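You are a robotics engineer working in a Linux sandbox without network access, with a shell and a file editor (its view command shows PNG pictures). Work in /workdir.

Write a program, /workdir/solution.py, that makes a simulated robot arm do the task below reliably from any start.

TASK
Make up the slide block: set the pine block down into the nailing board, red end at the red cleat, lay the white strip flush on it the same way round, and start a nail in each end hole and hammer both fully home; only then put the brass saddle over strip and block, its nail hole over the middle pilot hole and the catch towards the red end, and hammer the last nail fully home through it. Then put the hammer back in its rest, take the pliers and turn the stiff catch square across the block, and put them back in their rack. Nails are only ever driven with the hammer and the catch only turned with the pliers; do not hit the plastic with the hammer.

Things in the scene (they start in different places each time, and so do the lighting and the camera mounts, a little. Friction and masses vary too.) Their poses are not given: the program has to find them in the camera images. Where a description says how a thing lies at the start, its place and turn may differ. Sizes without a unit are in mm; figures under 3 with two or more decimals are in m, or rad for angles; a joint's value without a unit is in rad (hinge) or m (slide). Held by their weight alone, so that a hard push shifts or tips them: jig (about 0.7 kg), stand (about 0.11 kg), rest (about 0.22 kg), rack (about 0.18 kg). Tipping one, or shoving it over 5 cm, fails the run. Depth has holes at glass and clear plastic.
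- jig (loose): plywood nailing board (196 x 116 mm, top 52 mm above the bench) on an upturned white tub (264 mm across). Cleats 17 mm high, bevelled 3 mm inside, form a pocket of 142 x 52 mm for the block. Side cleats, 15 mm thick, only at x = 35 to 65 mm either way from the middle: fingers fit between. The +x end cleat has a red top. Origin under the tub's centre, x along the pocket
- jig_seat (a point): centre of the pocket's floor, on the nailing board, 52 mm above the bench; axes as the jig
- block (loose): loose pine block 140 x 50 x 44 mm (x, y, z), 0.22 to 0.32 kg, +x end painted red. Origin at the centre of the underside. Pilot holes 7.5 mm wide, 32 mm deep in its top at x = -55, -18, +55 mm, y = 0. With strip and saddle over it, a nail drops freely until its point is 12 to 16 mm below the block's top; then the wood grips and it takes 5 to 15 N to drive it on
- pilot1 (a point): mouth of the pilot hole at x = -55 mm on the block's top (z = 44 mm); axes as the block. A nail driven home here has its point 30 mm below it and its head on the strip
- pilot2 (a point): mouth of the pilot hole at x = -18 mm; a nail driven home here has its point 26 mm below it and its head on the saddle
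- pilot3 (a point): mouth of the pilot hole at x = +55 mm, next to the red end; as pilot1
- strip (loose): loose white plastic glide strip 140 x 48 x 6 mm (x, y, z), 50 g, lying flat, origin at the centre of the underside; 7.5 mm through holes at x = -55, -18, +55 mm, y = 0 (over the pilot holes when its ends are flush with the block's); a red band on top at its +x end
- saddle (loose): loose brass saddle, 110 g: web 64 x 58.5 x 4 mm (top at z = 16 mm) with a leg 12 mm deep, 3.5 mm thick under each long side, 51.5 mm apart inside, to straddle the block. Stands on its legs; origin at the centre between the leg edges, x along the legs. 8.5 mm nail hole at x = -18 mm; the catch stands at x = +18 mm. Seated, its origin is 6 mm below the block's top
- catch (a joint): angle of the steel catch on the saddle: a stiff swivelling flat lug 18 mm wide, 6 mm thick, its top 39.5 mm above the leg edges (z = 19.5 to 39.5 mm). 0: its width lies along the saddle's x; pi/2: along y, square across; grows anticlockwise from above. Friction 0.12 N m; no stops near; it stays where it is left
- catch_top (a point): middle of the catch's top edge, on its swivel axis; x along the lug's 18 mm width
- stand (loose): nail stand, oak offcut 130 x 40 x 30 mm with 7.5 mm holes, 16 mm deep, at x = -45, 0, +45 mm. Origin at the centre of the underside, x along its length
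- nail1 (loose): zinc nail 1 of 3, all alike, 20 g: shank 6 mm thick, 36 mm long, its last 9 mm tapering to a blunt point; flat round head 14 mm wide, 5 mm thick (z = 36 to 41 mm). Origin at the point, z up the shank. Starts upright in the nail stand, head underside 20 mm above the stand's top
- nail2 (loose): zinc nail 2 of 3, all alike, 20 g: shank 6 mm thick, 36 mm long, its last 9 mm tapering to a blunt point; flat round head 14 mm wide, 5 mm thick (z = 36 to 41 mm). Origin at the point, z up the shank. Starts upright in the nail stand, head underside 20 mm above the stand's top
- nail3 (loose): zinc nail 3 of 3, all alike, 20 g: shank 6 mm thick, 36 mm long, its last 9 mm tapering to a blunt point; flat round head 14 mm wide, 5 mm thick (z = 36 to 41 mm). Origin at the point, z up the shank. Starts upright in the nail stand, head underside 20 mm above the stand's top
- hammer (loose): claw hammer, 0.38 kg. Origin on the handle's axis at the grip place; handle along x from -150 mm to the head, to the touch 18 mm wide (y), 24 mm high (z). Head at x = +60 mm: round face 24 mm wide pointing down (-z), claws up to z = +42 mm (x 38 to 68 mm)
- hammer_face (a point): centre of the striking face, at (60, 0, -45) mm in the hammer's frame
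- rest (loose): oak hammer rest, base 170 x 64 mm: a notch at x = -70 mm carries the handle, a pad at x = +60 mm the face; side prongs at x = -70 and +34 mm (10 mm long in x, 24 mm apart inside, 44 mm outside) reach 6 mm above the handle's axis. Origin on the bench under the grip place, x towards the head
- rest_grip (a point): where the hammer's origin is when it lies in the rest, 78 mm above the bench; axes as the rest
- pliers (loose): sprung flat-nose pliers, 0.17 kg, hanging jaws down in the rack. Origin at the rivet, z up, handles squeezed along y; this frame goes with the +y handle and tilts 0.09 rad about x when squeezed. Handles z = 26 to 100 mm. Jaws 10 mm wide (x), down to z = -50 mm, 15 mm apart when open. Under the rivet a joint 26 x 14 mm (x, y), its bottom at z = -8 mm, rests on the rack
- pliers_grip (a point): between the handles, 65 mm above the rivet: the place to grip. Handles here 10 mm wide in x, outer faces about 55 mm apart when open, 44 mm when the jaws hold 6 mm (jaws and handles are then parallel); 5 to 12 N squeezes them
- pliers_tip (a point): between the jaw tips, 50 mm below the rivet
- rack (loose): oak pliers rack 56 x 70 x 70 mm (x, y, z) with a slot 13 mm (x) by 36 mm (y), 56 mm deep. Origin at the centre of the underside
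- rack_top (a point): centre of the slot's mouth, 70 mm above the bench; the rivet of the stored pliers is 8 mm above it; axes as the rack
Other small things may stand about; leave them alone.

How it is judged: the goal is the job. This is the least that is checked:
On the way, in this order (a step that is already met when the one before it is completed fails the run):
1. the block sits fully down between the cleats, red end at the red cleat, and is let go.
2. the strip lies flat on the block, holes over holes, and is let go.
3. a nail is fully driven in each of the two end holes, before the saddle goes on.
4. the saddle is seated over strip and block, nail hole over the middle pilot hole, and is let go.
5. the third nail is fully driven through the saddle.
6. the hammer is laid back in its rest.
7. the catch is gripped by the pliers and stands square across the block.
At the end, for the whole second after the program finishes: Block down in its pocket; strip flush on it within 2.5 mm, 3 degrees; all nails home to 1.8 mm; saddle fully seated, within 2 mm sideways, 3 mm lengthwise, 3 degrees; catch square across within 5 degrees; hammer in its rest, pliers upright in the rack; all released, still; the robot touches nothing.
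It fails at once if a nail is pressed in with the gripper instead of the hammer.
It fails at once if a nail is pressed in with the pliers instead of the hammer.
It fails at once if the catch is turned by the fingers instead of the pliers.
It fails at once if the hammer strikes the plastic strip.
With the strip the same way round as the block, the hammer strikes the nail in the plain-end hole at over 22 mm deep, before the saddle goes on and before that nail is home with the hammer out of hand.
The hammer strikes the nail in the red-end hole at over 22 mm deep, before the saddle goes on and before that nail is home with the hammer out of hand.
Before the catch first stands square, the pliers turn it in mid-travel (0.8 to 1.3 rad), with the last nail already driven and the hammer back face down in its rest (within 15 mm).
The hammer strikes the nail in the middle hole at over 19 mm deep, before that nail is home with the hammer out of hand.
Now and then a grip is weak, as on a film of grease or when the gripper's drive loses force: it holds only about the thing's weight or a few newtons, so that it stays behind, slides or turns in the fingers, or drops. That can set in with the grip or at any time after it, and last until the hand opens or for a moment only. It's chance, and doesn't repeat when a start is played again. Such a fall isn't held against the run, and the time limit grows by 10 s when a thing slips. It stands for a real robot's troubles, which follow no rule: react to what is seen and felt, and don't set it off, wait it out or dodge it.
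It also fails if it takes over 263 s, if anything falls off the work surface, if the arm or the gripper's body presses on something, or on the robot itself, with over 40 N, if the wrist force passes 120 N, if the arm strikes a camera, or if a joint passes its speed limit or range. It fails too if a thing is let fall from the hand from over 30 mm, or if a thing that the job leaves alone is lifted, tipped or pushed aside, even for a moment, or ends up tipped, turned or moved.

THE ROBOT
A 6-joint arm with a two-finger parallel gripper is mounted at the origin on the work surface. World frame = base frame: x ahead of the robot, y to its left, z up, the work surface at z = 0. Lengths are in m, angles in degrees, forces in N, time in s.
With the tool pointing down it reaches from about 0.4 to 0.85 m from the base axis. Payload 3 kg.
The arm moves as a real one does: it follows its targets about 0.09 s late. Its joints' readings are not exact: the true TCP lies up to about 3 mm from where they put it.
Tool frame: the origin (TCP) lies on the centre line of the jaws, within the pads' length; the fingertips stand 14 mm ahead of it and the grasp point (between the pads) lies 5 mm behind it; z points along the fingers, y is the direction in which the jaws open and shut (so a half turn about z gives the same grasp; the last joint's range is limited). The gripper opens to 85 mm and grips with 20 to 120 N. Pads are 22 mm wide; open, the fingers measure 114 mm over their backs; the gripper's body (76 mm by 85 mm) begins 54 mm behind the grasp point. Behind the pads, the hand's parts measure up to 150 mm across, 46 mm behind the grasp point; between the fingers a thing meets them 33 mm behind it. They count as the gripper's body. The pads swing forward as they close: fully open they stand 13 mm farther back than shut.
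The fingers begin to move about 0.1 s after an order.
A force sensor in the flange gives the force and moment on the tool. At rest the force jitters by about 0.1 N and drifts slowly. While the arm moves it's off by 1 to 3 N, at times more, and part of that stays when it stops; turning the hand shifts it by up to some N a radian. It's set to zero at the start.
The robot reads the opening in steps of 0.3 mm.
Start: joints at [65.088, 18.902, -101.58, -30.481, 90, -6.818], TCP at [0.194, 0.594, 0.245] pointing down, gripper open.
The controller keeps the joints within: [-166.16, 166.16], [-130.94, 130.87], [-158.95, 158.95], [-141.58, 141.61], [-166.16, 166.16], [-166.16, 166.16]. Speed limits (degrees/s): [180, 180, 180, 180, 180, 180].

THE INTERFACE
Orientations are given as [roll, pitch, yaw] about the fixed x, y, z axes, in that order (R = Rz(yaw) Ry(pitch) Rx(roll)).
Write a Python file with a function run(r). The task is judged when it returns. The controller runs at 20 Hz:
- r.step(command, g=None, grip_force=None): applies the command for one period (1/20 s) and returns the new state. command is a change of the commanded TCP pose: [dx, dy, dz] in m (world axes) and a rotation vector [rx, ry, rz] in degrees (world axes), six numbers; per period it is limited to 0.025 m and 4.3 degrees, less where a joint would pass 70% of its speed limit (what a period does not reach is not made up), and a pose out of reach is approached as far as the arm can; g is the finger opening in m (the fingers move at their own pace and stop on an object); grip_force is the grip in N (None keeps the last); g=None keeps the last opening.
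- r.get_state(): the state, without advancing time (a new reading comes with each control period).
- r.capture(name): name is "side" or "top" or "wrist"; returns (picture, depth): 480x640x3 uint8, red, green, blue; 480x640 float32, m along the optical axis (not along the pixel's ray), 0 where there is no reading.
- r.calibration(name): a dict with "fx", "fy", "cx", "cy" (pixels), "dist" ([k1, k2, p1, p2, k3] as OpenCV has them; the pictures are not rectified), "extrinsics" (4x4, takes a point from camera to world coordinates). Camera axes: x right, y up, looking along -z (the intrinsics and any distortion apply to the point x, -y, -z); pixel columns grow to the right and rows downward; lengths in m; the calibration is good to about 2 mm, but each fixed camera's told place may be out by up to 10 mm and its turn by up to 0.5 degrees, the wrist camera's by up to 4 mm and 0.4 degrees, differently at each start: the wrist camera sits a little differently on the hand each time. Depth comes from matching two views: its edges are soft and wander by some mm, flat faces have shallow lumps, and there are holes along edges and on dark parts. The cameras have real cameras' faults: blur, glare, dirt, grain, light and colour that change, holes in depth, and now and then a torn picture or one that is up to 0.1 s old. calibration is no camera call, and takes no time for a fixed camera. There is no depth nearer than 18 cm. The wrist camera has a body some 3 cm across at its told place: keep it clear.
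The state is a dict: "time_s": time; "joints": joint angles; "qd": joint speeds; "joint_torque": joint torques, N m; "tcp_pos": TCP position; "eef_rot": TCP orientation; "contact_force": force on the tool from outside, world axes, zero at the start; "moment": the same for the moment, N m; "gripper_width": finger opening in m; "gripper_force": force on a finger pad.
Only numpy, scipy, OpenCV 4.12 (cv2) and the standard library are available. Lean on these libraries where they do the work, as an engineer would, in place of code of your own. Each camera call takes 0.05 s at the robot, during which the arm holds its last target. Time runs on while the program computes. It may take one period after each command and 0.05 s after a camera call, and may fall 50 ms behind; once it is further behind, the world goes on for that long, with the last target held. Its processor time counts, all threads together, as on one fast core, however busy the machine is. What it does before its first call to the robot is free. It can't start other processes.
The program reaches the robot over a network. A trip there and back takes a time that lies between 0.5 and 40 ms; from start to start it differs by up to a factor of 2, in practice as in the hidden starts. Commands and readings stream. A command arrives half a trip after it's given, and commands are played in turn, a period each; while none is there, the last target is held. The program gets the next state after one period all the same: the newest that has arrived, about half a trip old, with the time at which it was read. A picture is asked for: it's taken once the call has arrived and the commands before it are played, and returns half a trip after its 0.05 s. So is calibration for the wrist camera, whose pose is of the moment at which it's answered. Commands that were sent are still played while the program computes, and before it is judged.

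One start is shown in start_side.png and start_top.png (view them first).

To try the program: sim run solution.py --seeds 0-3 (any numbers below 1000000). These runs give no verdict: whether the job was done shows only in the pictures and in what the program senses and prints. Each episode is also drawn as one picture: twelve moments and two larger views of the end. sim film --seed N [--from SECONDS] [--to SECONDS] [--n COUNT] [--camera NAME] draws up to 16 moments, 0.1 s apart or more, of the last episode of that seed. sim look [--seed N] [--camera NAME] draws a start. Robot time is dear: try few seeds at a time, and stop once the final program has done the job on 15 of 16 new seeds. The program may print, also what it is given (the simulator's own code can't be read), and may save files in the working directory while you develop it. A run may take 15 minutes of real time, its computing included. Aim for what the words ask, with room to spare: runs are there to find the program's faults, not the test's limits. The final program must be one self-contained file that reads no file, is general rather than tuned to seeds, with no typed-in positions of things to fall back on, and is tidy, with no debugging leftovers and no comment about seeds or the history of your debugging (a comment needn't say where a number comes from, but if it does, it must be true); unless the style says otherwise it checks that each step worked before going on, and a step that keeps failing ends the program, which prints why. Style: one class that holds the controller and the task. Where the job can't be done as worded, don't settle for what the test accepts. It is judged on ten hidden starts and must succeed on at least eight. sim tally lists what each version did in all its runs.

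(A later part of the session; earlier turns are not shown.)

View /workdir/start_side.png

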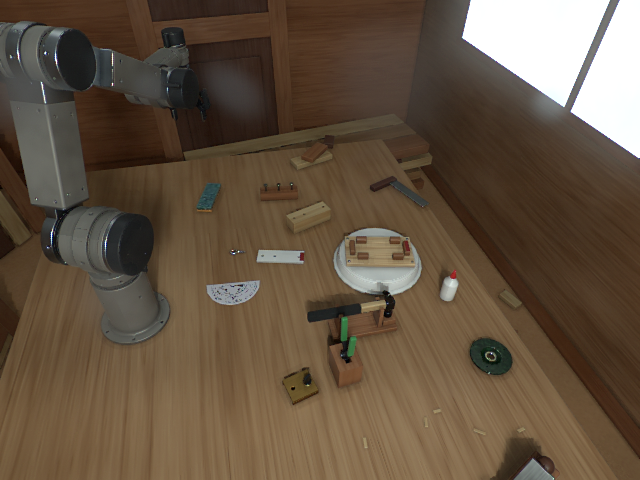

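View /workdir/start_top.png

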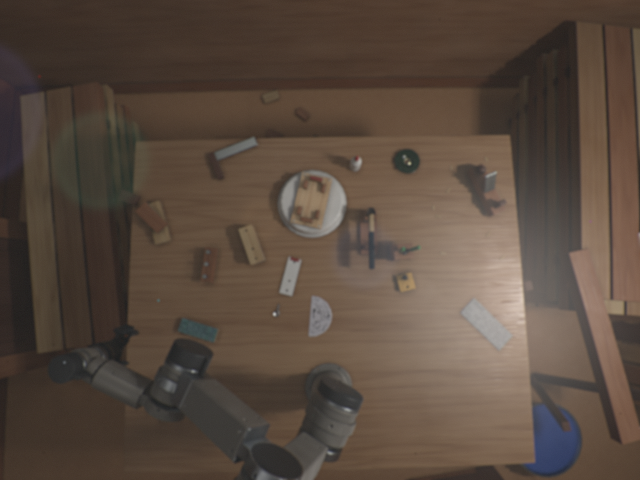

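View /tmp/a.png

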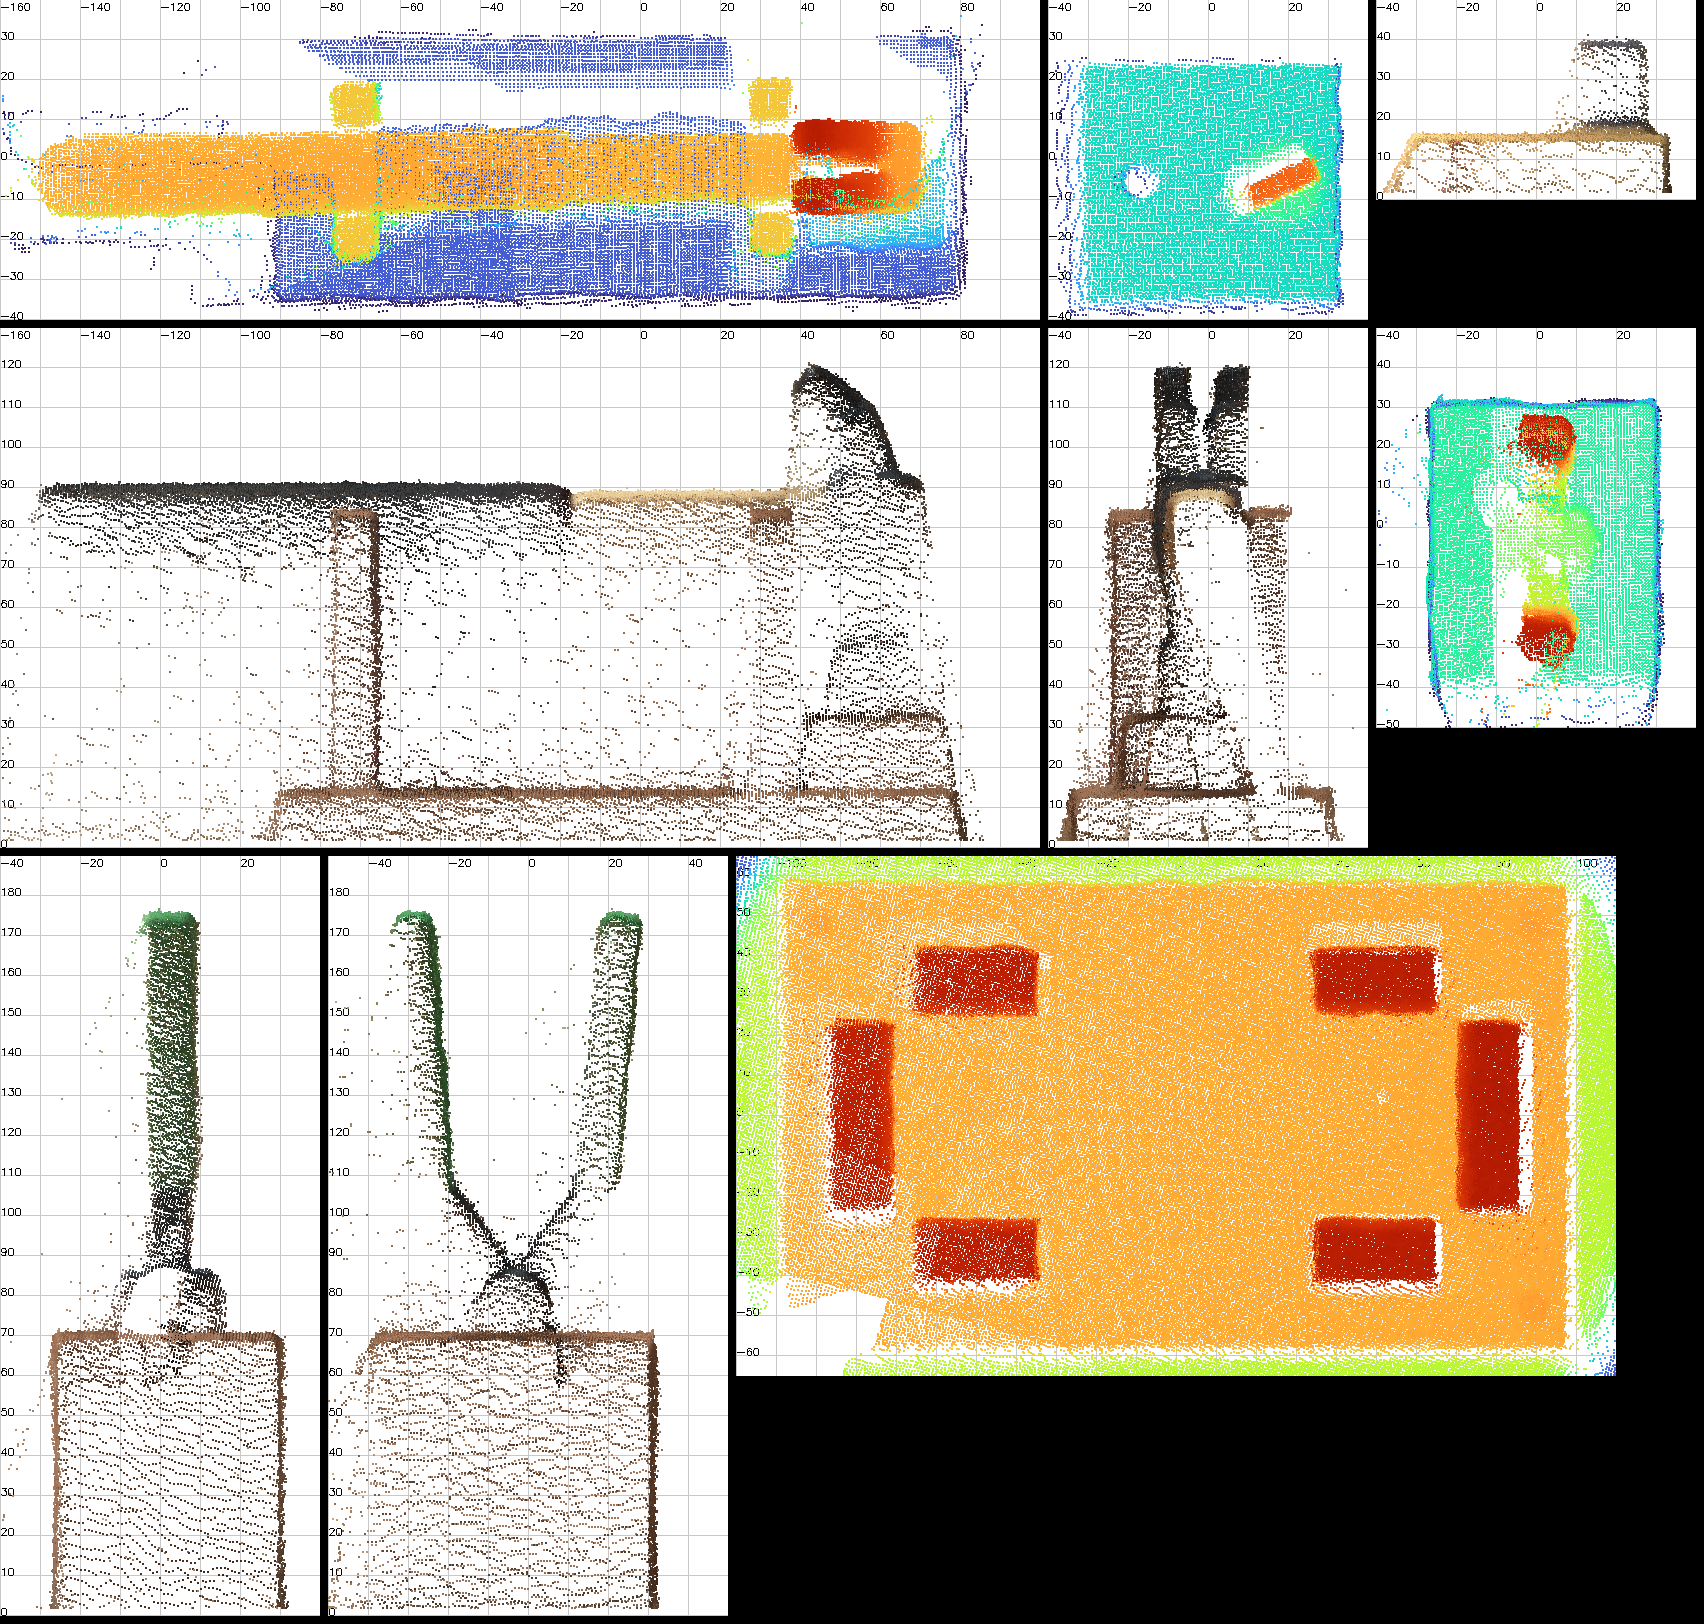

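```bash
cd /workdir; cat > solution.py <<'E'
"""Makes up the slide block.  Lengths are in mm, angles in degrees, forces in N."""
from collections import deque
from types import SimpleNamespace as Record

import cv2
import numpy as np
from scipy.optimize import least_squares
from scipy.spatial.transform import Rotation

inv, norm = np.linalg.inv, np.linalg.norm


def frame(x=0.0, y=0.0, z=0.0, yaw=0.0, pitch=0.0, roll=0.0):
    pose = np.eye(4)
    pose[:3, :3] = Rotation.from_euler('xyz', [roll, pitch, yaw], degrees=True).as_matrix()
    pose[:3, 3] = x, y, z
    return pose


def apply(pose, points):
    return np.asarray(points) @ pose[:3, :3].T + pose[:3, 3]


def yaw_of(pose):
    return np.degrees(np.arctan2(pose[1, 0], pose[0, 0]))


def wrap(angle, period=360.0):
    return (angle + period / 2) % period - period / 2


def at_height(pose, z):
    pose = pose.copy()
    pose[2, 3] = z
    return pose


def difference(start, end):
    turn = Rotation.from_matrix(end[:3, :3] @ start[:3, :3].T).as_rotvec(degrees=True)
    return np.r_[end[:3, 3] - start[:3, 3], turn]


def displaced(pose, change):
    pose = pose.copy()
    pose[:3, :3] = Rotation.from_rotvec(change[3:], degrees=True).as_matrix() @ pose[:3, :3]
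    pose[:3, 3] += change[:3]
    return pose


def rectangle(length, width, z, x=0.0, y=0.0, step=2.0):
    """Points on a level rectangle's sides, each with its outward normal."""
    along, across = (np.linspace(2 - s / 2, s / 2 - 2, max(2, int(s / step))) for s in (length, width))
    return np.array([(x + a, y + s * width / 2, z, 0, s, 0) for s in (-1, 1) for a in along]
                    + [(x + s * length / 2, y + a, z, s, 0, 0) for s in (-1, 1) for a in across])


def circle(diameter, z, x=0.0, hole=False):
    a = np.linspace(0, 2 * np.pi, 24, endpoint=False)
    radial = np.c_[np.cos(a), np.sin(a), 0 * a]
    return np.c_[radial * diameter / 2 + (x, 0, z), -radial if hole else radial]


PERIOD = 0.05
FLIP = frame(roll=180)
PILOTS = (-55, -18, 55)
CLEATS = ([rectangle(30, 15, 69, x, y) for x in (-50, 50) for y in (-33.5, 33.5)]
          + [rectangle(15, 46, 69, x) for x in (-78.5, 78.5)])
PARTS = {
    'jig': Record(size=(196, 116), top=52, edges=np.vstack([rectangle(196, 116, 52, step=4), *CLEATS])),
    'stand': Record(size=(130, 40), top=30, edges=rectangle(130, 40, 30)),
    'rack': Record(size=(56, 70), top=70, edges=rectangle(56, 70, 70)),
    'rest': Record(top=84, edges=np.vstack([rectangle(170, 64, 14, -5, step=4)] + [
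        rectangle(10, 10, 84, x, y) for x in (-70, 34) for y in (-17, 17)])),
    'block': Record(size=(140, 50), top=44, edges=rectangle(140, 50, 44), width=50, force=50,
                    holes=np.vstack([circle(7.5, 44, x, True) for x in PILOTS])),
    'strip': Record(size=(140, 48), top=6, edges=rectangle(140, 48, 6), width=48, force=30,
                    holes=np.vstack([circle(7.5, 6, x, True) for x in PILOTS])),
    'saddle': Record(size=(64, 58.5), top=16, edges=rectangle(64, 58.5, 16), width=58.5, force=30,
                     holes=circle(8.5, 16, -18, True)),
    'nail': Record(top=41, edges=circle(14, 41), width=14, force=30),
    'hammer': Record(size=(188, 19), top=12, width=18, force=120, edges=rectangle(188, 19, 11, -56)),
    'pliers': Record(top=100, width=38, force=40),
}
HAND = np.array([(x, y, -14) for x in (-11, 11) for y in (-50, -25, 0, 25, 50)]
                + [(x, y, 40) for x in (-30, 30) for y in (-70, -35, 0, 35, 70)] + [(85, 0, 105)])
CELL, MAP_ORIGIN, MAP_CELLS = 8.0, np.array([-200.0, -1000.0]), (160, 250)


class Failure(Exception):
    pass


class SlideBlockMaker:
    def __init__(self, robot):
        cv2.setNumThreads(1)
        self.robot = robot
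        self.opening, self.grip_force = 85.0, 40.0
        self.rise = 0.0
        self.forces = deque(maxlen=4)
        self.read(robot.get_state())
        self.target = self.hand.copy()
        told = robot.calibration('wrist')
        self.lens = np.array([[told['fx'], 0, told['cx']], [0, told['fy'], told['cy']], [0, 0, 1]])
        self.distortion = np.array(told['dist'], float)
        camera = np.array(told['extrinsics'], float) @ FLIP
        camera[:3, 3] *= 1000
        self.mount = inv(self.hand) @ camera
        pixels = np.dstack(np.meshgrid(np.arange(640.0), np.arange(480.0))).reshape(-1, 1, 2)
        rays = cv2.undistortPoints(pixels, self.lens, self.distortion).reshape(480, 640, 2)
        self.rays = np.dstack([rays, np.ones((480, 640))]).astype(np.float32)
        self.skyline = np.zeros(MAP_CELLS, np.float32)
        self.poses = {}
        self.held = None

    def say(self, text):
        print(f'{self.time:6.1f} s  {text}')

    # ---- controller

    def read(self, state):
        roll, pitch, yaw = state['eef_rot']
        self.hand = frame(*np.array(state['tcp_pos']) * 1000, yaw, pitch, roll) @ FLIP
        self.hand[2, 3] += self.rise
        self.time = state['time_s']
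        self.joints = np.array(state['joints'])
        self.width = state['gripper_width'] * 1000
        self.pad_force = state['gripper_force']
        self.wrench = np.r_[state['contact_force'], state['moment']]
        self.forces.append(self.wrench)

    def tick(self, target=None):
        target = self.target if target is None else target
        change = difference(self.target, target)
        self.target = target.copy()
        self.read(self.robot.step(np.r_[change[:3] / 1000, change[3:]], self.opening / 1000, self.grip_force))

    def wait(self, seconds):
        for _ in range(round(seconds / PERIOD)):
            self.tick()

    def move(self, goal, speed=420.0, acceleration=1800.0):
        start, change = self.target.copy(), difference(self.target, goal)
        way, turn, tilt = norm(change[:3]), norm(change[3:]), norm(change[3:5])
        seconds = max(1.5 * way / speed, np.sqrt(6 * way / acceleration),
                      1.5 * turn / 80, np.sqrt(6 * turn / 400), 1.5 * tilt / 35, PERIOD)
        for u in np.linspace(0, 1, int(np.ceil(seconds / PERIOD)) + 1)[1:]:
            self.tick(displaced(start, change * u * u * (3 - 2 * u)))

    def settle(self):
        self.wait(0.15)
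        for _ in range(20):
            before = self.hand
            self.tick()
            change = difference(before, self.hand)
            if norm(change[:3]) < 0.12 and norm(change[3:]) < 0.04:
                break

    def arrive(self, goal, **how):
        for _ in range(3):
            self.move(goal, **how)
            self.settle()
            miss = difference(self.hand, goal)
            if norm(miss[:3]) < 2.0 and norm(miss[3:]) < 0.5:
                return
            self.target = self.hand.copy()
        raise Failure('the arm cannot reach ' + str(goal[:3, 3].round()))

    def lift(self, z, **how):
        if z > self.target[2, 3]:
            self.move(at_height(self.target, z), **how)

    def clear_height(self, start, goal):
        body = HAND if self.held is None else np.vstack([HAND, apply(self.held.pose, self.held.outline)])
        skyline = cv2.dilate(self.skyline, np.ones((5, 5), np.uint8))
        change = difference(start, goal)
        steps = int(norm(change[:2]) / 15 + norm(change[3:]) / 8) + 2
        points = np.vstack([apply(at_height(displaced(start, change * u), 0), body) for u in np.linspace(0, 1, steps)])
        return np.max(skyline[self.cells(points)] - points[:, 2]) + 12

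    def travel(self, goal):
        z = max(self.clear_height(self.target, goal), goal[2, 3])
        self.lift(z)
        self.move(at_height(goal, z))
        self.arrive(goal)

    def lower(self, goal, speed, force=4.0, zero=None):
        """Goes straight down to the goal; stops and returns True if it meets something."""
        zero = np.mean(self.forces, 0) if zero is None else zero
        for _ in range(400):
            if self.wrench[2] - zero[2] > force:
                self.push = self.wrench - zero
                self.contact = self.hand[2, 3]
                self.tick(at_height(self.target, self.contact + 0.1))
                return True
            if self.hand[2, 3] < goal[2, 3] + 0.3:
                return False
            target = at_height(self.target, max(self.target[2, 3] - speed * PERIOD, goal[2, 3]))
            if target[2, 3] == goal[2, 3]:
                self.target[2, 3] += 0.03
            miss = difference(self.hand, goal)
            self.tick(displaced(target, miss * (0.15, 0.15, 0, 0, 0, 0)))
        raise Failure('the arm does not come down')

    def fingers(self, opening, force=None):
        self.opening, self.grip_force = opening, force or self.grip_force
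        self.wait(0.2)
        for _ in range(30):
            before = self.width
            self.tick()
            if abs(self.width - before) < 0.2:
                break

    @staticmethod
    def tip(width):
        """How far the fingertips stand ahead of the TCP at this opening."""
        return 14 - 57.2 + np.sqrt(57.5 ** 2 - (width / 2 - 5.5) ** 2)

    # ---- camera

    @staticmethod
    def cells(points):
        index = np.clip(((points[:, :2] - MAP_ORIGIN) / CELL).astype(int), 0, np.array(MAP_CELLS) - 1)
        return index[:, 0], index[:, 1]

    def look(self):
        hand = self.hand.copy()
        rgb, depth = self.robot.capture('wrist')
        depth = cv2.medianBlur(depth, 3) * 1000
        camera = hand @ self.mount
        points = cv2.transform(self.rays * depth[..., None], camera[:3])
        sparse = points[::4, ::4][depth[::4, ::4] > 0]
        bench = sparse[abs(sparse[:, 2]) < 9]
        if len(bench) > 1500:
            bench = bench[abs(bench[:, 2] - np.percentile(bench[:, 2], 40)) < 2.5]
            drop = np.median(bench[:, 2])
            self.rise -= drop
            for pose in (self.target, self.hand, hand, camera):
                pose[2, 3] -= drop
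            points[..., 2] -= drop
        height = np.where(depth > 0, points[..., 2], -100).astype(np.float32)
        if self.held is None:
            solid = cv2.erode(height, np.ones((3, 3), np.uint8))[::2, ::2]
            seen, tops = points[::2, ::2][solid > -20], np.full(MAP_CELLS, -100, np.float32)
            np.maximum.at(tops, self.cells(seen), solid[solid > -20])
            self.skyline = np.maximum(self.skyline, tops)
        colour = cv2.GaussianBlur(cv2.medianBlur(rgb, 3).astype(np.float32), (0, 0), 0.7)
        return Record(colour=colour, height=height, points=points, camera=camera, hand=hand, bench=bench)

    def look_at(self, pose, top, back=35.0, above=85.0):
        goal = frame(pose[0, 3], pose[1, 3], pose[2, 3] + top + above, yaw_of(pose)) @ frame(-back)
        self.opening = 85.0
        self.travel(goal)
        return self.look()

    def sample(self, view, image, points):
        points = np.asarray(points, float)
        local = apply(inv(view.camera), points.reshape(-1, 3))
        x, y = local[:, 0] / local[:, 2], local[:, 1] / local[:, 2]
        k1, k2, p1, p2, k3 = self.distortion
        r2 = np.minimum(x * x + y * y, 1.5)
        gain = 1 + r2 * (k1 + r2 * (k2 + r2 * k3))
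        u = (x * gain + 2 * p1 * x * y + p2 * (r2 + 2 * x * x)) * self.lens[0, 0] + self.lens[0, 2]
        v = (y * gain + 2 * p2 * x * y + p1 * (r2 + 2 * y * y)) * self.lens[1, 1] + self.lens[1, 2]
        pixels = np.c_[u, v].astype(np.float32).reshape(points.shape[0], -1, 2)
        mode = cv2.INTER_NEAREST if image.ndim == 2 else cv2.INTER_LINEAR
        values = cv2.remap(image, pixels, None, mode, borderValue=-100)
        return values.reshape(points.shape[:-1] + image.shape[2:])

    def patch(self, pose, x, y, z, radius=2.0):
        grid = np.linspace(-radius, radius, 5)
        return apply(pose, [(x + a, y + b, z) for a in grid for b in grid])

    def height_at(self, view, pose, x, y, z, radius=2.0):
        """Height seen at a place in a part's frame, where it is expected to be z."""
        heights = self.sample(view, view.height, self.patch(pose, x, y, z, radius))
        heights = heights[heights > -50]
        return np.median(heights) - pose[2, 3] if len(heights) > 5 else -100.0

    def colour_at(self, view, pose, x, y, z, radius=2.0):
        return np.median(self.sample(view, view.colour, self.patch(pose, x, y, z, radius)), 0) + 1

    def fit(self, view, pose, edges, reaches=(7, 3), colour=False, check=True):
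        """Slides and turns a level outline on to the steps in height, or in colour."""
        for reach in reaches:
            points, normals = apply(pose, edges[:, :3]), edges[:, 3:] @ pose[:3, :3].T
            s = np.linspace(-reach, reach, 31)
            if colour:
                profile = self.sample(view, view.colour, points[:, None] + normals[:, None] * s[:, None])
                slope = norm(np.gradient(profile, axis=1), axis=2)
                weight = np.clip(slope - 0.6 * slope.max(1, keepdims=True), 0, None) + 1e-9
                offset = weight @ s / weight.sum(1)
                good = (slope.max(1) > 0.7) & (abs(offset) < 0.8 * reach)
                if check:
                    good &= abs(self.sample(view, view.height, points - 2.5 * normals) - points[:, 2]) < 3
            else:
                level = points[:, 2] - 3
                facing = np.sum((view.camera[:3, 3] - points) * normals, 1) > 0
                points[facing, 2] = level[facing]
                heights = self.sample(view, view.height, points[:, None] + normals[:, None] * s[:, None])
                inside = (heights > level[:, None]) & (heights < level[:, None] + 9)
                offset = (inside.mean(1) - 0.5) * len(s) * (s[1] - s[0])
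                good = inside[:, 0] & (heights[:, -1] < level)
            rows = np.c_[edges[:, 3:5], np.radians(edges[:, 0] * edges[:, 4] - edges[:, 1] * edges[:, 3]),
                         np.ones(len(edges))][good]
            scale, prior = (0.25 if colour else reach / 5), np.diag([1e-3, 1e-3, 1e-3, 2.0])
            step, weight = np.zeros(4), np.ones(len(rows))
            for _ in range(12):
                step = np.linalg.solve(rows.T * weight @ rows + prior, rows.T * weight @ offset[good])
                error = rows @ step - offset[good]
                weight = 1 / (1 + (error / scale) ** 2)
            pose = pose @ frame(step[0], step[1], 0, step[2])
        return pose, np.sum(abs(error) < (0.5 if colour else 1.2)) / len(edges)

    def measure(self, view, name, pose):
        part = PARTS[name]
        pose, share = self.fit(view, pose, part.edges)
        if hasattr(part, 'holes'):
            fine, fine_share = self.fit(view, pose, np.vstack([part.edges, part.holes]), (2, 1.5), True)
            self.say(f'  {name} depth {share:.2f} colour {fine_share:.2f} {difference(pose, fine).round(2)}')
            if fine_share > 0.4:
                pose = fine
        return pose, share

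    def flats(self, view, z, size):
        """Poses of the level patches at this height that have about this size."""
        smooth = cv2.medianBlur(view.height, 5)
        mask = cv2.morphologyEx((abs(smooth - z) < 3).astype(np.uint8), cv2.MORPH_OPEN, np.ones((7, 7), np.uint8))
        count, labels, stats, _ = cv2.connectedComponentsWithStats(mask)
        for label in range(1, count):
            if stats[label, cv2.CC_STAT_AREA] > 300:
                points = view.points[(labels == label) & (abs(view.height - z) < 4)][:, :2]
                centre, sides, angle = cv2.minAreaRect(np.ascontiguousarray(points))
                for quarter in range(4):
                    if np.all(abs(np.roll(sides, quarter) - size) < 8 + 0.03 * np.array(size)):
                        yield frame(*centre, 0, angle + 90 * quarter)

    def likeness(self, view, name, pose):
        """How clearly the marks that tell this part and its direction are seen; positive if they are."""
        top = PARTS[name].top
        if name == 'jig':
            red, plain = (self.colour_at(view, pose, x, 0, 69, 4) for x in (79.5, -79.5))
            return red[0] / red[1] - plain[0] / plain[1]
        if name in ('block', 'strip'):
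            shade = [self.colour_at(view, pose, x, 0, top, 1.5).sum() for x in (*PILOTS, 18)]
            return 0.85 - max(shade[:3]) / shade[3]
        local = apply(inv(pose), view.points[::2, ::2][view.height[::2, ::2] > 20])
        if name == 'saddle':
            return np.sum((norm(local[:, :2] - (18, 0), axis=1) < 10) & (local[:, 2] < 43)) - 3
        if name == 'hammer':
            return np.sum((norm(local[:, :2] - (52, 0), axis=1) < 18) & (local[:, 2] > 22)) - 10
        if name == 'stand':
            return np.sum((abs(local[:, 0]) < 60) & (abs(local[:, 1]) < 10) & (abs(local[:, 2] - 55) < 4)) - 10
        return np.sum((norm(local[:, :2], axis=1) < 40) & (local[:, 2] > 140)) - 10

    def detect(self, view, name, base=0.0):
        part, found = PARTS[name], []
        for pose in self.flats(view, base + part.top, part.size):
            pose = at_height(pose, base) @ frame(56 if name == 'hammer' else 0)
            pose, share = self.fit(view, pose, part.edges)
            likeness = self.likeness(view, name, pose)
            if share > 0.4 and likeness > 0:
                found.append((share, likeness, pose))
        if not found:
            return 0.0, None
        best = max(share for share, _, _ in found)
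        return best, max((f for f in found if f[0] > best - 0.15), key=lambda f: f[1])[2]

    def survey(self):
        scores = dict.fromkeys(('jig', 'block', 'strip', 'stand', 'saddle', 'hammer', 'rack'), 0.0)
        for count, (radius, bearing) in enumerate(((570, 38), (600, 4), (560, -32), (470, -15), (680, -15),
                                                   (680, 20), (470, 20), (560, 60), (560, -55))):
            if count >= 3 and min(scores.values()) > 0:
                break
            self.arrive(frame(yaw=bearing) @ frame(radius, 0, 380))
            view = self.look()
            for name in scores:
                score, pose = self.detect(view, name, 78 if name == 'hammer' else 0)
                if score > scores[name]:
                    scores[name], self.poses[name] = score, pose
        missing = [name for name in scores if not scores[name]]
        if missing:
            raise Failure('cannot find the ' + ', '.join(missing))
        for name in ('stand', 'rack'):
            self.poses[name] = self.outwards(self.poses[name])
        for name in scores:
            self.say(f'{name} {scores[name]:.2f} {self.poses[name][:3, 3].round(1)} {yaw_of(self.poses[name]):.1f}')

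    @staticmethod
    def outwards(pose):
        return pose if pose[:2, 0] @ pose[:2, 3] > 0 else pose @ frame(yaw=180)

    def calibrate(self):
        """Finds how the camera really sits on the hand."""
        strip, shots = self.outwards(self.poses['strip']), []
        for spot in (frame(-20, 0, 140, -55) @ frame(-20, 60), frame(-20, 0, 140, 55) @ frame(-20, -60),
                     frame(-35, 0, 100)):
            self.travel(strip @ spot)
            view = self.look()
            pose, share = self.measure(view, 'strip', self.poses['strip'])
            if share < 0.4:
                raise Failure('cannot see the strip well enough to calibrate the camera')
            bench = view.bench[::len(view.bench) // 100]
            plane = np.linalg.lstsq(np.c_[view.bench[:, :2], np.ones(len(view.bench))], view.bench[:, 2], rcond=None)[0]
            marks = apply(pose, [(x, y, 6) for x in (-50, 50) for y in (-50, 50)])
            marks[:, 2] = 6 + np.c_[marks[:, :2], np.ones(4)] @ plane
            shots.append((view.hand, apply(inv(view.camera), marks)))

        def spread(change):
            seen = np.array([apply(hand @ displaced(self.mount, change), marks) for hand, marks in shots])
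            seen[..., 2] -= seen[..., 2].mean(1, keepdims=True)
            return np.r_[(seen - seen.mean(0)).ravel(), change * (0.01, 0.01, 1, 0.1, 0.1, 0.1)]

        result = least_squares(spread, np.zeros(6))
        self.mount = displaced(self.mount, result.x)
        self.say(f'mount {result.x.round(2)} residual {abs(result.fun[:-6]).max():.2f}')
        self.poses['strip'], _ = self.measure(self.look(), 'strip', pose)
        self.opening = 62.0
        strip = self.outwards(self.poses['strip'])
        self.arrive(at_height(strip, self.tip(62) + 6))
        if not self.lower(at_height(strip, self.tip(62) - 7), 6.0):
            raise Failure('cannot feel the bench')
        error = self.contact - self.tip(62)
        self.say(f'bench felt at {error:.2f}')
        self.mount[2, 3] += error
        self.rise -= error
        self.target[2, 3] -= error

    # ---- handling

    def grasp(self, name, pose, grip, margin=12.0, opening=None):
        part = PARTS[name]
        goal = pose @ grip
        self.opening = opening or part.width + margin
        self.move(at_height(goal, max(self.target[2, 3] - 40, goal[2, 3] + 30)))
        self.arrive(goal @ frame(z=4))
        if self.lower(goal, 25.0, 8.0):
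            raise Failure('fingers blocked')
        self.wait(0.1)
        self.empty = np.mean(self.forces, 0)
        self.fingers(0.0, part.force)
        self.wait(0.1)
        local = inv(self.hand) @ pose
        self.held = Record(name=name, pose=frame(local[0, 3], 0, local[2, 3], round(yaw_of(local) / 180) * 180),
                           outline=np.zeros((1, 3)), width=self.width)
        self.say(f'grasped {name} width {self.width:.1f} force {self.pad_force:.1f}')
        view = self.look()
        if hasattr(part, 'holes'):
            self.held.outline = part.edges[::6, :3] * (1, 1, 0)
            edges = np.vstack([part.edges, part.holes])
            edges = edges[apply(self.held.pose, edges[:, :3])[:, 0] > 14]
            seen, share = self.fit(view, view.hand @ self.held.pose, edges, (3, 2, 1.5), True, False)
            self.say(f'  in hand {share:.2f} {difference(self.held.pose, inv(view.hand) @ seen).round(2)}')
            if share > 0.5:
                self.held.pose = inv(view.hand) @ seen

    def erase(self, pose, outline, level):
        mask = np.zeros(MAP_CELLS, np.uint8)
        cv2.fillConvexPoly(mask, cv2.convexHull(np.array(self.cells(apply(pose, outline)), np.int32)[::-1].T.copy()), 1)
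        mask = cv2.dilate(mask, np.ones((3, 3), np.uint8)) > 0
        self.skyline[mask] = np.minimum(self.skyline[mask], level)

    def holding(self, pose):
        """The hand pose that puts the held part at this pose."""
        return pose @ inv(self.held.pose)

    def check_grip(self):
        self.say(f'  holding {self.held.name} width {self.width:.1f} force {self.pad_force:.1f}')
        self.look()
        if self.width < self.held.width - 3:
            raise Failure('dropped the ' + self.held.name)

    def release(self, margin=12.0, up=30.0):
        self.fingers(self.width + margin)
        self.held = None
        self.lift(self.target[2, 3] + up)

    def put(self, pose, stages):
        goal = self.holding(pose)
        self.travel(goal @ frame(z=stages[0][0]))
        self.check_grip()
        self.wait(0.15)
        zero = np.mean(self.forces, 0)
        for gap, speed in stages[1:]:
            if self.lower(goal @ frame(z=gap), speed, zero=zero):
                self.say(f'  contact at {self.contact - goal[2, 3]:.2f} {self.push.round(2)}')
                return self.contact - goal[2, 3]
        return None

    # ---- the job

    def refresh(self, name, **how):
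        view = self.look_at(self.poses[name], PARTS[name].top, **how)
        self.poses[name], share = self.measure(view, name, self.poses[name])
        if share < 0.4:
            raise Failure('lost ' + name)
        return view

    def report(self, name, goal, view):
        error = difference(np.eye(4), inv(goal) @ self.poses[name])
        top = PARTS[name].top
        heights = [self.height_at(view, self.poses[name], x, y, top) - top for x in (-25, 0) for y in (-18, 18)]
        self.say(f'{name} placed {error.round(2)} heights {np.round(heights, 2)}')

    def place_block(self):
        self.refresh('jig', above=110)
        self.refresh('block')
        self.grasp('block', self.poses['block'], frame(z=20 + self.tip(50)))
        self.erase(self.poses['block'], self.held.outline, 0)
        seat = self.poses['jig'] @ frame(z=52)
        self.put(seat, [(20, 0), (12, 12), (2, 30), (-2, 5)])
        self.release()
        self.poses['block'] = seat
        self.report('block', seat, self.refresh('block'))

    def place_strip(self):
        self.refresh('strip')
        self.grasp('strip', self.poses['strip'], frame(z=1.0 + self.tip(48)))
        seat = self.poses['block'] @ frame(z=44)
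        self.put(seat, [(4, 0), (1.5, 10), (-2, 4)])
        self.release()
        self.poses['strip'] = seat
        self.report('strip', seat, self.refresh('strip'))

    def find_head(self, view, pose, low, high, radius=9.0):
        """Pose of the nail whose head is seen near this pose's z axis."""
        local = apply(inv(pose), view.points[view.height > pose[2, 3] + low])
        local = local[(norm(local[:, :2], axis=1) < radius + 3) & (local[:, 2] < high)]
        if len(local) < 60:
            return None
        local = local[abs(local[:, 2] - np.percentile(local[:, 2], 70)) < 1.8]
        nail = pose @ frame(*local[:, :2].mean(0), np.median(local[:, 2]) - 41)
        coarse, share = self.fit(view, nail, PARTS['nail'].edges, (3,))
        fine, fine_share = self.fit(view, coarse, PARTS['nail'].edges, (2, 1.5), True, False)
        self.say(f'  head {(inv(pose) @ nail)[:3, 3].round(1)} {share:.2f} {fine_share:.2f} {difference(nail, coarse)[:2].round(2)} {difference(coarse, fine)[:2].round(2)}')
        return frame(*(fine if fine_share > 0.5 else coarse)[:3, 3], yaw_of(pose))

    def start_nail(self, x):
        view = self.refresh('stand', above=95)
        nails = [self.find_head(view, self.poses['stand'] @ frame(hole), 48, 62) for hole in (45, 0, -45)]
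        nail = next(n for n in nails if n is not None)
        self.grasp('nail', nail, frame(z=31 + self.tip(14)))
        self.erase(nail, PARTS['nail'].edges[:, :3], 30)
        self.lift(self.target[2, 3] + 20, speed=100)
        pilot = self.poses['block'] @ frame(x, 0, 44)
        cover = 10 if x == -18 else 6
        self.put(pilot @ frame(z=-8), [(cover + 11, 0), (4, 10), (0, 20)])
        self.release()
        view = self.look_at(pilot, 30, 55, 70)
        head = self.find_head(view, pilot, cover + 3, 40)

    def take_hammer(self):
        view = self.look_at(self.poses['hammer'] @ frame(-10), 12, 25, 110)
        self.poses['hammer'], share = self.fit(view, self.poses['hammer'], PARTS['hammer'].edges)
        self.poses['rest'], rest_share = self.fit(view, at_height(self.poses['hammer'], 0), PARTS['rest'].edges)
        self.say(f'hammer {share:.2f} rest {rest_share:.2f} {difference(self.poses["rest"], self.poses["hammer"]).round(2)}')
        self.grasp('hammer', self.poses['hammer'], frame(8, 0, -5))
        self.held.outline = np.array([(x, 0, -12) for x in range(-150, 50, 15)] + [(48, 0, -45), (72, 0, -45)])
        self.erase(self.poses['hammer'], np.array([(x, y, 0) for x in (-150, 72) for y in (-12, 12)]), 84)
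        self.lift(self.target[2, 3] + 25, speed=120)

    def drive(self, x):
        cover = 10 if x == -18 else 6
        home = self.holding(self.poses['block'] @ frame(x, 0, 44 + cover + 5) @ frame(-60, 0, 45))
        self.travel(home @ frame(z=35))
        self.check_grip()
        self.wait(0.15)
        zero = np.mean(self.forces, 0)
        for gap in (12, 7, 3, 0.5, -0.3, -1.0, -1.7, -2.4):
            self.move(home @ frame(z=gap), acceleration=5000)
            log = []
            for _ in range(5):
                self.tick()
                log.append((self.hand[2, 3] - home[2, 3], self.wrench[2] - zero[2]))
            self.say(f'  blow {gap} ' + str(np.round(log, 1).tolist()))
            self.move(home @ frame(z=gap + 28), acceleration=3000)
            if gap < 1 and max(f for _, f in log) > 25:
                break
        self.arrive(home @ frame(0, 45, 50))
        self.find_head(self.look(), self.poses['block'] @ frame(x, 0, 44), cover + 3, 40)

    def return_hammer(self):
        self.poses['hammer'] = self.poses['rest'] @ frame(z=78)
        self.put(self.poses['hammer'], [(24, 0), (14, 20), (2, 30), (-3, 5)])
        self.release()
        view = self.look_at(self.poses['hammer'] @ frame(-10), 12, 25, 110)
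        self.poses['hammer'], share = self.fit(view, self.poses['hammer'], PARTS['hammer'].edges)
        self.say(f'hammer {share:.2f} {difference(self.poses["rest"], self.poses["hammer"]).round(2)}')

    def place_saddle(self):
        view = self.look_at(self.poses['block'], 50)
        strip, _ = self.fit(view, self.poses['strip'], PARTS['strip'].edges)
        strip, share = self.fit(view, strip, PARTS['strip'].edges, (2, 1.5), True)
        self.say(f'strip moved {share:.2f} {difference(np.eye(4), inv(self.poses["strip"]) @ strip).round(2)}')
        self.refresh('saddle', back=45, above=90)
        self.grasp('saddle', self.poses['saddle'], frame(z=2.5 + self.tip(58.5)))
        seat = self.poses['block'] @ frame(z=38)
        self.put(seat, [(15, 0), (8, 12), (4, 6), (1.5, 12), (-2, 4)])
        self.release()
        self.poses['saddle'] = seat
        self.report('saddle', seat, self.refresh('saddle', back=45, above=90))

    def catch_angle(self):
        saddle = self.poses['saddle']
        view = self.look_at(saddle @ frame(18), 39.5, 65, 72)
        saddle, _ = self.measure(view, 'saddle', saddle)
        self.poses['saddle'] = saddle
        local = apply(inv(saddle), view.points[view.height > saddle[2, 3] + 36])
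        local = local[norm(local[:, :2] - (18, 0), axis=1) < 13, :2]
        axis = np.linalg.eigh(np.cov(local.T))[1][:, 1]
        angle = wrap(np.degrees(np.arctan2(axis[1], axis[0])) - 45, 180) + 45
        self.say(f'catch {angle:.1f} n {len(local)} at {local.mean(0).round(1)}')
        return angle

    def turn_catch(self):
        angle = self.catch_angle()
        self.refresh('rack', back=60, above=150)
        stored = self.poses['rack'] @ frame(z=78)
        self.grasp('pliers', stored, frame(z=70), opening=72)
        self.held.outline = np.array([(0, 0, -50.0)])
        self.erase(stored, np.array([(x, y, 0) for x in (-12, 12) for y in (-32, 32)]), 70)
        self.lift(self.target[2, 3] + 55, speed=120)
        swivel = self.poses['saddle'] @ frame(18, 0, 25 + 50)
        goal = self.holding(swivel @ frame(yaw=angle))
        self.travel(goal @ frame(z=20))
        self.check_grip()
        self.fingers(54.0)
        self.check_grip()
        self.say(f'lowered {self.lower(goal, 20.0)}')
        self.fingers(0.0, 50.0)
        self.check_grip()
        self.held.width = 0
        start = angle
        for u in np.linspace(0, 1, 41)[1:]:
            self.tick(self.holding(swivel @ frame(yaw=start + (90 - start) * u * u * (3 - 2 * u))))
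        self.settle()
        self.check_grip()
        self.fingers(54.0)
        self.lift(self.target[2, 3] + 22, speed=100)
        self.fingers(0.0, 40.0)
        self.check_grip()
        self.put(stored, [(46, 0), (36, 12), (12, 40), (2, 15), (-3, 5)])
        self.fingers(72.0)
        self.held = None
        self.lift(self.target[2, 3] + 60)
        self.refresh('rack', back=60, above=150)
        self.catch_angle()

    def run(self):
        try:
            self.survey()
            self.calibrate()
            self.place_block()
            self.place_strip()
            self.start_nail(55)
            self.start_nail(-55)
            self.take_hammer()
            self.drive(-55)
            self.drive(55)
            self.return_hammer()
            self.place_saddle()
            self.start_nail(-18)
            self.take_hammer()
            self.drive(-18)
            self.return_hammer()
            self.turn_catch()
            self.say('done')
        except Failure as failure:
            self.say(f'giving up: {failure}')


def run(r):
    SlideBlockMaker(r).run()
E
cat > dev/harness.py <<'E'

# ---------------- development recorder (not part of the solution)
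import os as _os, time as _time, pickle as _pickle, sys as _sys, traceback as _tb
_plain_run = run
class _Rec:
    def __init__(s, r):
        s.r = r; s.dir = f'data/run_{int(_time.time())%1000000}_{_os.getpid()}'; _os.makedirs(s.dir); s.n = 0; s.log = []; s.last = None; s.m = None; s.cal = {}
    def _tag(s):
        f = _sys._getframe(2); o = []
        while f:
            if f.f_code.co_name not in ('run', 'tick', 'wait', '<lambda>', '<listcomp>') and 'self' in f.f_locals and isinstance(f.f_locals['self'], SlideBlockMaker): o.append(f.f_code.co_name)
            f = f.f_back
        return '/'.join(o[::-1])
    def get_state(s): s.last = s.r.get_state(); return s.last
    def calibration(s, n): s.cal[n] = s.r.calibration(n); return s.cal[n]
    def step(s, c, g=None, f=None):
        s.last = s.r.step(c, g, f); s.log.append((s._tag(), s.m.target.copy(), s.m.rise, g, f, s.last)); return s.last
    def capture(s, n):
        im, d = s.r.capture(n); m = s.m
        _pickle.dump(dict(name=n, im=im, d=(d * 20000).clip(0, 65535).astype(np.uint16), state=s.last, tag=s._tag(), mount=m.mount.copy(), rise=m.rise, cal=s.cal,
                          poses={k: v.copy() for k, v in m.poses.items()}, held=None if m.held is None else dict(vars(m.held))), open(f'{s.dir}/{s.n:03d}.pkl', 'wb'))
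        s.n += 1; return im, d
def run(r):
    np.set_printoptions(suppress=True, linewidth=200)
    rec = _Rec(r); print('DIR', rec.dir)
    m = SlideBlockMaker(rec); rec.m = m
    if '_hook' in globals(): _hook(m, rec)
    try: m.run()
    except Exception: _tb.print_exc(file=_sys.stdout)
    finally: _pickle.dump(rec.log, open(f'{rec.dir}/log.pkl', 'wb'))
E
cat > dev/go.sh <<'E'
#!/bin/bash
# usage: go.sh seeds [extra hook file]
cd /workdir; cat solution.py dev/harness.py $2 > dev/rec.py
sim run dev/rec.py --seeds $1 > /tmp/out.txt 2>&1; cat /tmp/out.txt >> data/all.txt
awk '/^seed [0-9]+:/{s=$2; sub(":","",s)} /DIR data/{print s, $2}' /tmp/out.txt | while read s d; do ln -sfn $(basename $d) data/s$s; done
cat /tmp/out.txt
E
chmod +x dev/go.sh; time dev/go.sh 1
```

```text
seed 1: ran (164.58 s, 0.2 s of it while the program computed)
  peaks (forces smoothed over 0.04 s; joint_speed as a share of its limit): {'wrist_N': 33.7, 'joint_speed': 0.47}
  printed:
    DIR data/run_219149_5360
       7.0 s  jig 0.83 [644.2  28.8   0. ] 15.1
       7.0 s  block 0.87 [444.8 208.6   0. ] 4.9
       7.0 s  strip 0.89 [634.  220.4   0. ] 13.1
       7.0 s  stand 0.84 [419.5 463.3   0. ] -0.5
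       7.0 s  saddle 0.90 [ 359.5 -327.6    0. ] 1.4
       7.0 s  hammer 0.66 [ 543.  -244.1   78. ] 0.6
       7.0 s  rack 0.75 [ 505.7 -389.6    0. ] -0.4
       9.4 s    strip depth 0.93 colour 0.85 [-0.39 -0.12  0.    0.    0.   -0.05]
      12.2 s    strip depth 0.99 colour 0.97 [-0.18 -0.09  0.    0.    0.   -0.04]
      14.0 s    strip depth 0.99 colour 0.98 [-0.39 -0.37  0.    0.    0.    0.08]
      14.0 s  mount [ 0.3  -3.15 -0.   -0.11 -0.1   0.59] residual 0.11
      14.0 s    strip depth 0.99 colour 0.98 [-0.41 -0.24  0.    0.    0.    0.03]
      16.8 s  bench felt at 0.07
      20.4 s    block depth 0.99 colour 0.91 [-0.65 -0.1   0.    0.    0.    0.02]
      23.2 s  grasped block width 49.3 force 51.5
      23.2 s    in hand 0.94 [ 0.51 -0.01  0.   -0.    0.    0.09]
      25.4 s    holding block width 49.0 force 52.3
      27.4 s    contact at 0.16 [-2.43  0.16  5.34 -0.01  0.46 -0.04]
      29.6 s    block depth 1.00 colour 0.97 [-0.54 -0.18  0.    0.    0.    0.  ]
      29.6 s  block placed [ 0.26 -0.23  0.    0.    0.   -0.19] heights [-0.33 -0.17 -0.22 -0.18]
      31.5 s    strip depth 0.99 colour 0.97 [-0.37 -0.31  0.    0.    0.    0.13]
      33.6 s  grasped strip width 46.7 force 30.7
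      33.6 s    in hand 0.95 [ 0.12  0.04  0.    0.   -0.    0.1 ]
      36.0 s    holding strip width 46.7 force 31.0
      37.2 s    contact at -0.10 [-1.78 -0.34  4.78 -0.01  0.36 -0.01]
      39.0 s    strip depth 0.99 colour 0.96 [-0.48 -0.28  0.    0.    0.    0.1 ]
      39.0 s  strip placed [ 0.26 -0.21  0.    0.    0.    0.07] heights [-0.61 -0.12 -0.38 -0.31]
      41.5 s    head [ 0.   0.2 13.6] 1.00 1.00 [-0.11 -0.13] [-0.22 -0.26]
      41.5 s    head [ 0.5  0.1 13.3] 1.00 1.00 [-0.27 -0.09] [-0.53 -0.48]
      41.5 s    head [ 0.5 -0.2 13.5] 1.00 0.88 [-0.34 -0.02] [-0.17 -0.3 ]
      43.7 s  grasped nail width 11.4 force 29.2
      47.3 s    holding nail width 11.4 force 29.2
      51.7 s    head [ -0.7   3.6 -21.2] 1.00 0.58 [-0.2  -0.01] [-0.59 -0.21]
      54.2 s    head [ 0.4  0.  13.3] 1.00 1.00 [-0.35 -0.19] [-0.27 -0.23]
      54.2 s    head [ 0.9  0.1 13.4] 1.00 0.96 [-0.54 -0.06] [-0.36 -0.54]
      56.3 s  grasped nail width 11.4 force 29.2
      59.9 s    holding nail width 11.4 force 29.2
      63.9 s    head [ -0.1   3.9 -22.3] 1.00 0.67 [-0.34 -0.28] [-0.18 -0.03]
      65.7 s  hammer 0.75 rest 0.68 [ 2.02  0.68 78.    0.    0.    0.69]
      68.1 s  grasped hammer width 16.2 force 117.0
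      70.3 s    holding hammer width 16.2 force 116.8
      71.0 s    blow 12 [[23.4, -0.6], [18.6, -1.5], [16.2, -1.1], [15.3, -0.1], [14.7, 0.1]]
      71.7 s    blow 7 [[19.3, -0.6], [12.4, -1.8], [9.6, -0.7], [9.1, 2.3], [9.0, 3.2]]
      72.4 s    blow 3 [[14.6, -1.4], [8.0, 4.2], [6.1, 5.1], [5.4, 6.4], [5.2, 7.5]]
      73.1 s    blow 0.5 [[11.2, 0.1], [5.0, 4.1], [2.9, 2.9], [2.2, 4.4], [2.0, 4.8]]
      73.8 s    blow -0.3 [[10.0, 0.4], [4.2, -1.6], [1.8, 4.2], [1.7, 3.7], [1.5, 5.0]]
      74.5 s    blow -1.0 [[9.4, -0.1], [3.5, -3.0], [1.2, 4.4], [1.0, 4.0], [0.8, 4.8]]
      75.2 s    blow -1.7 [[8.7, 0.0], [2.8, -1.6], [0.5, 4.2], [0.2, 3.3], [0.0, 4.7]]
      75.9 s    blow -2.4 [[7.9, -0.2], [2.1, -1.3], [-0.2, 5.2], [-0.4, 6.0], [-0.5, 8.3]]
      76.8 s    head [  1.    0.3 -30.8] 1.00 0.67 [ 0.04 -0.11] [-0.72 -0.18]
      78.3 s    holding hammer width 16.2 force 116.8
      79.0 s    blow 12 [[21.2, -0.3], [16.0, -1.6], [13.7, -0.5], [13.1, 0.6], [13.0, 0.1]]
      79.7 s    blow 7 [[20.2, 0.6], [13.1, -2.3], [10.2, -0.5], [9.5, 1.4], [9.4, 2.0]]
      80.4 s    blow 3 [[15.9, -0.2], [9.1, -1.3], [6.9, 5.8], [6.5, 6.9], [6.2, 7.4]]
      81.1 s    blow 0.5 [[12.5, -0.3], [6.1, -0.6], [4.1, 3.5], [3.3, 4.7], [3.0, 6.0]]
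      81.8 s    blow -0.3 [[11.2, 0.2], [5.3, -1.7], [2.6, 4.6], [2.5, 4.9], [2.3, 6.3]]
      82.5 s    blow -1.0 [[10.5, 0.3], [4.6, -1.9], [1.9, 3.2], [1.8, 3.5], [1.6, 5.1]]
      83.2 s    blow -1.7 [[9.8, 0.3], [3.9, -1.8], [1.3, 3.6], [1.1, 4.0], [0.9, 5.4]]
      83.9 s    blow -2.4 [[9.2, 0.3], [3.2, -1.8], [0.6, 4.5], [0.5, 4.7], [0.3, 6.4]]
      84.9 s    head [  0.3   0.8 -30. ] 1.00 0.79 [-0.04 -0.14] [-0.58 -0.22]
      87.4 s    holding hammer width 16.2 force 116.8
      89.3 s    contact at 0.20 [-2.67  1.12  6.48  0.24  0.39  0.03]
      91.5 s  hammer 0.69 [-0.01  0.19 78.    0.    0.   -0.09]
      93.3 s  strip moved 0.87 [-0.26  0.64  0.    0.    0.    0.23]
      95.7 s    saddle depth 0.98 colour 0.88 [-0.25  0.09  0.    0.    0.   -0.5 ]
      98.1 s  grasped saddle width 57.6 force 35.0
      98.1 s    in hand 1.00 [ 0.46  0.13 -0.    0.   -0.    0.05]
     101.3 s    holding saddle width 57.6 force 34.6
     103.5 s    contact at 0.34 [-1.83  0.82  5.94  0.19  0.31  0.05]
     105.7 s    saddle depth 0.95 colour 0.73 [-0.19 -0.03  0.    0.    0.   -0.33]
     105.7 s  saddle placed [-0.36 -1.23  0.    0.    0.   -0.11] heights [-0.2  -0.57 -0.18 -0.15]
     108.4 s    head [ 0.9  0.5 13.4] 1.00 0.96 [-0.68 -0.27] [-0.34 -0.61]
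     110.2 s  grasped nail width 11.4 force 29.2
     113.8 s    holding nail width 11.4 force 29.2
     118.1 s    head [  0.3   1.9 -24. ] 1.00 1.00 [-0.11 -0.19] [-0.55  0.19]
     119.8 s  hammer 0.75 rest 0.67 [ 0.06  0.51 78.    0.    0.   -0.01]
     122.3 s  grasped hammer width 16.2 force 116.8
     124.8 s    holding hammer width 16.2 force 116.9
     125.5 s    blow 12 [[22.7, -0.8], [17.6, -2.6], [15.0, -0.7], [14.0, 0.1], [13.5, 0.4]]
     126.2 s    blow 7 [[19.0, -0.7], [12.1, -2.4], [9.2, -1.0], [8.5, -0.3], [8.2, 0.0]]
     126.9 s    blow 3 [[14.5, 0.1], [7.9, -2.8], [5.0, -1.2], [4.3, -0.4], [4.1, -0.1]]
     127.6 s    blow 0.5 [[11.5, -0.7], [5.3, -2.3], [2.6, 3.9], [2.4, 4.7], [2.2, 5.9]]
     128.3 s    blow -0.3 [[9.8, -0.7], [3.9, -1.9], [1.8, 5.2], [1.4, 4.2], [1.2, 5.9]]
     129.0 s    blow -1.0 [[8.9, -0.4], [3.1, -1.9], [0.9, 6.8], [0.8, 6.3], [0.6, 7.0]]
     129.7 s    blow -1.7 [[8.2, -0.6], [2.3, -1.4], [0.2, 7.5], [0.1, 7.0], [-0.1, 8.9]]
     130.4 s    blow -2.4 [[7.8, -0.6], [1.9, -2.3], [-0.2, 8.1], [-0.3, 8.2], [-0.5, 10.4]]
     131.3 s    head [  0.4   0.7 -26.3] 1.00 1.00 [-0.19 -0.27] [-0.1  -0.05]
     133.7 s    holding hammer width 16.2 force 117.0
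     135.3 s    contact at 0.12 [-3.57  0.62  7.23  0.26  0.42  0.03]
     137.6 s  hammer 0.75 [ 0.51 -1.38 78.    0.    0.   -0.55]
     139.4 s    saddle depth 0.98 colour 0.64 [-0.24 -0.1   0.    0.    0.    0.04]
     139.4 s  catch 26.4 n 419 at [17.9 -0.2]
     144.1 s  grasped pliers width 34.8 force 39.1
     147.7 s    holding pliers width 34.5 force 40.0
     148.2 s    holding pliers width 54.1 force 4.6
     149.3 s  lowered False
     149.6 s    holding pliers width 40.8 force 49.0
     151.9 s    holding pliers width 40.8 force 50.9
     153.1 s    holding pliers width 34.2 force 43.8
     156.3 s    holding pliers width 34.2 force 43.8
     159.0 s    contact at 1.15 [-1.59  1.09  4.16  0.29  0.4   0.01]
     163.0 s    saddle depth 0.98 colour 0.64 [ 0.19  0.19  0.    0.    0.   -0.19]
     163.0 s  catch 86.7 n 425 at [17.9  0.2]
     163.0 s  done
seed 1 drawn, picture: /workdir/pics/film_3_1.png
1 run

real	4m56.149s
user	0m0.050s
sys	0m0.014s
```

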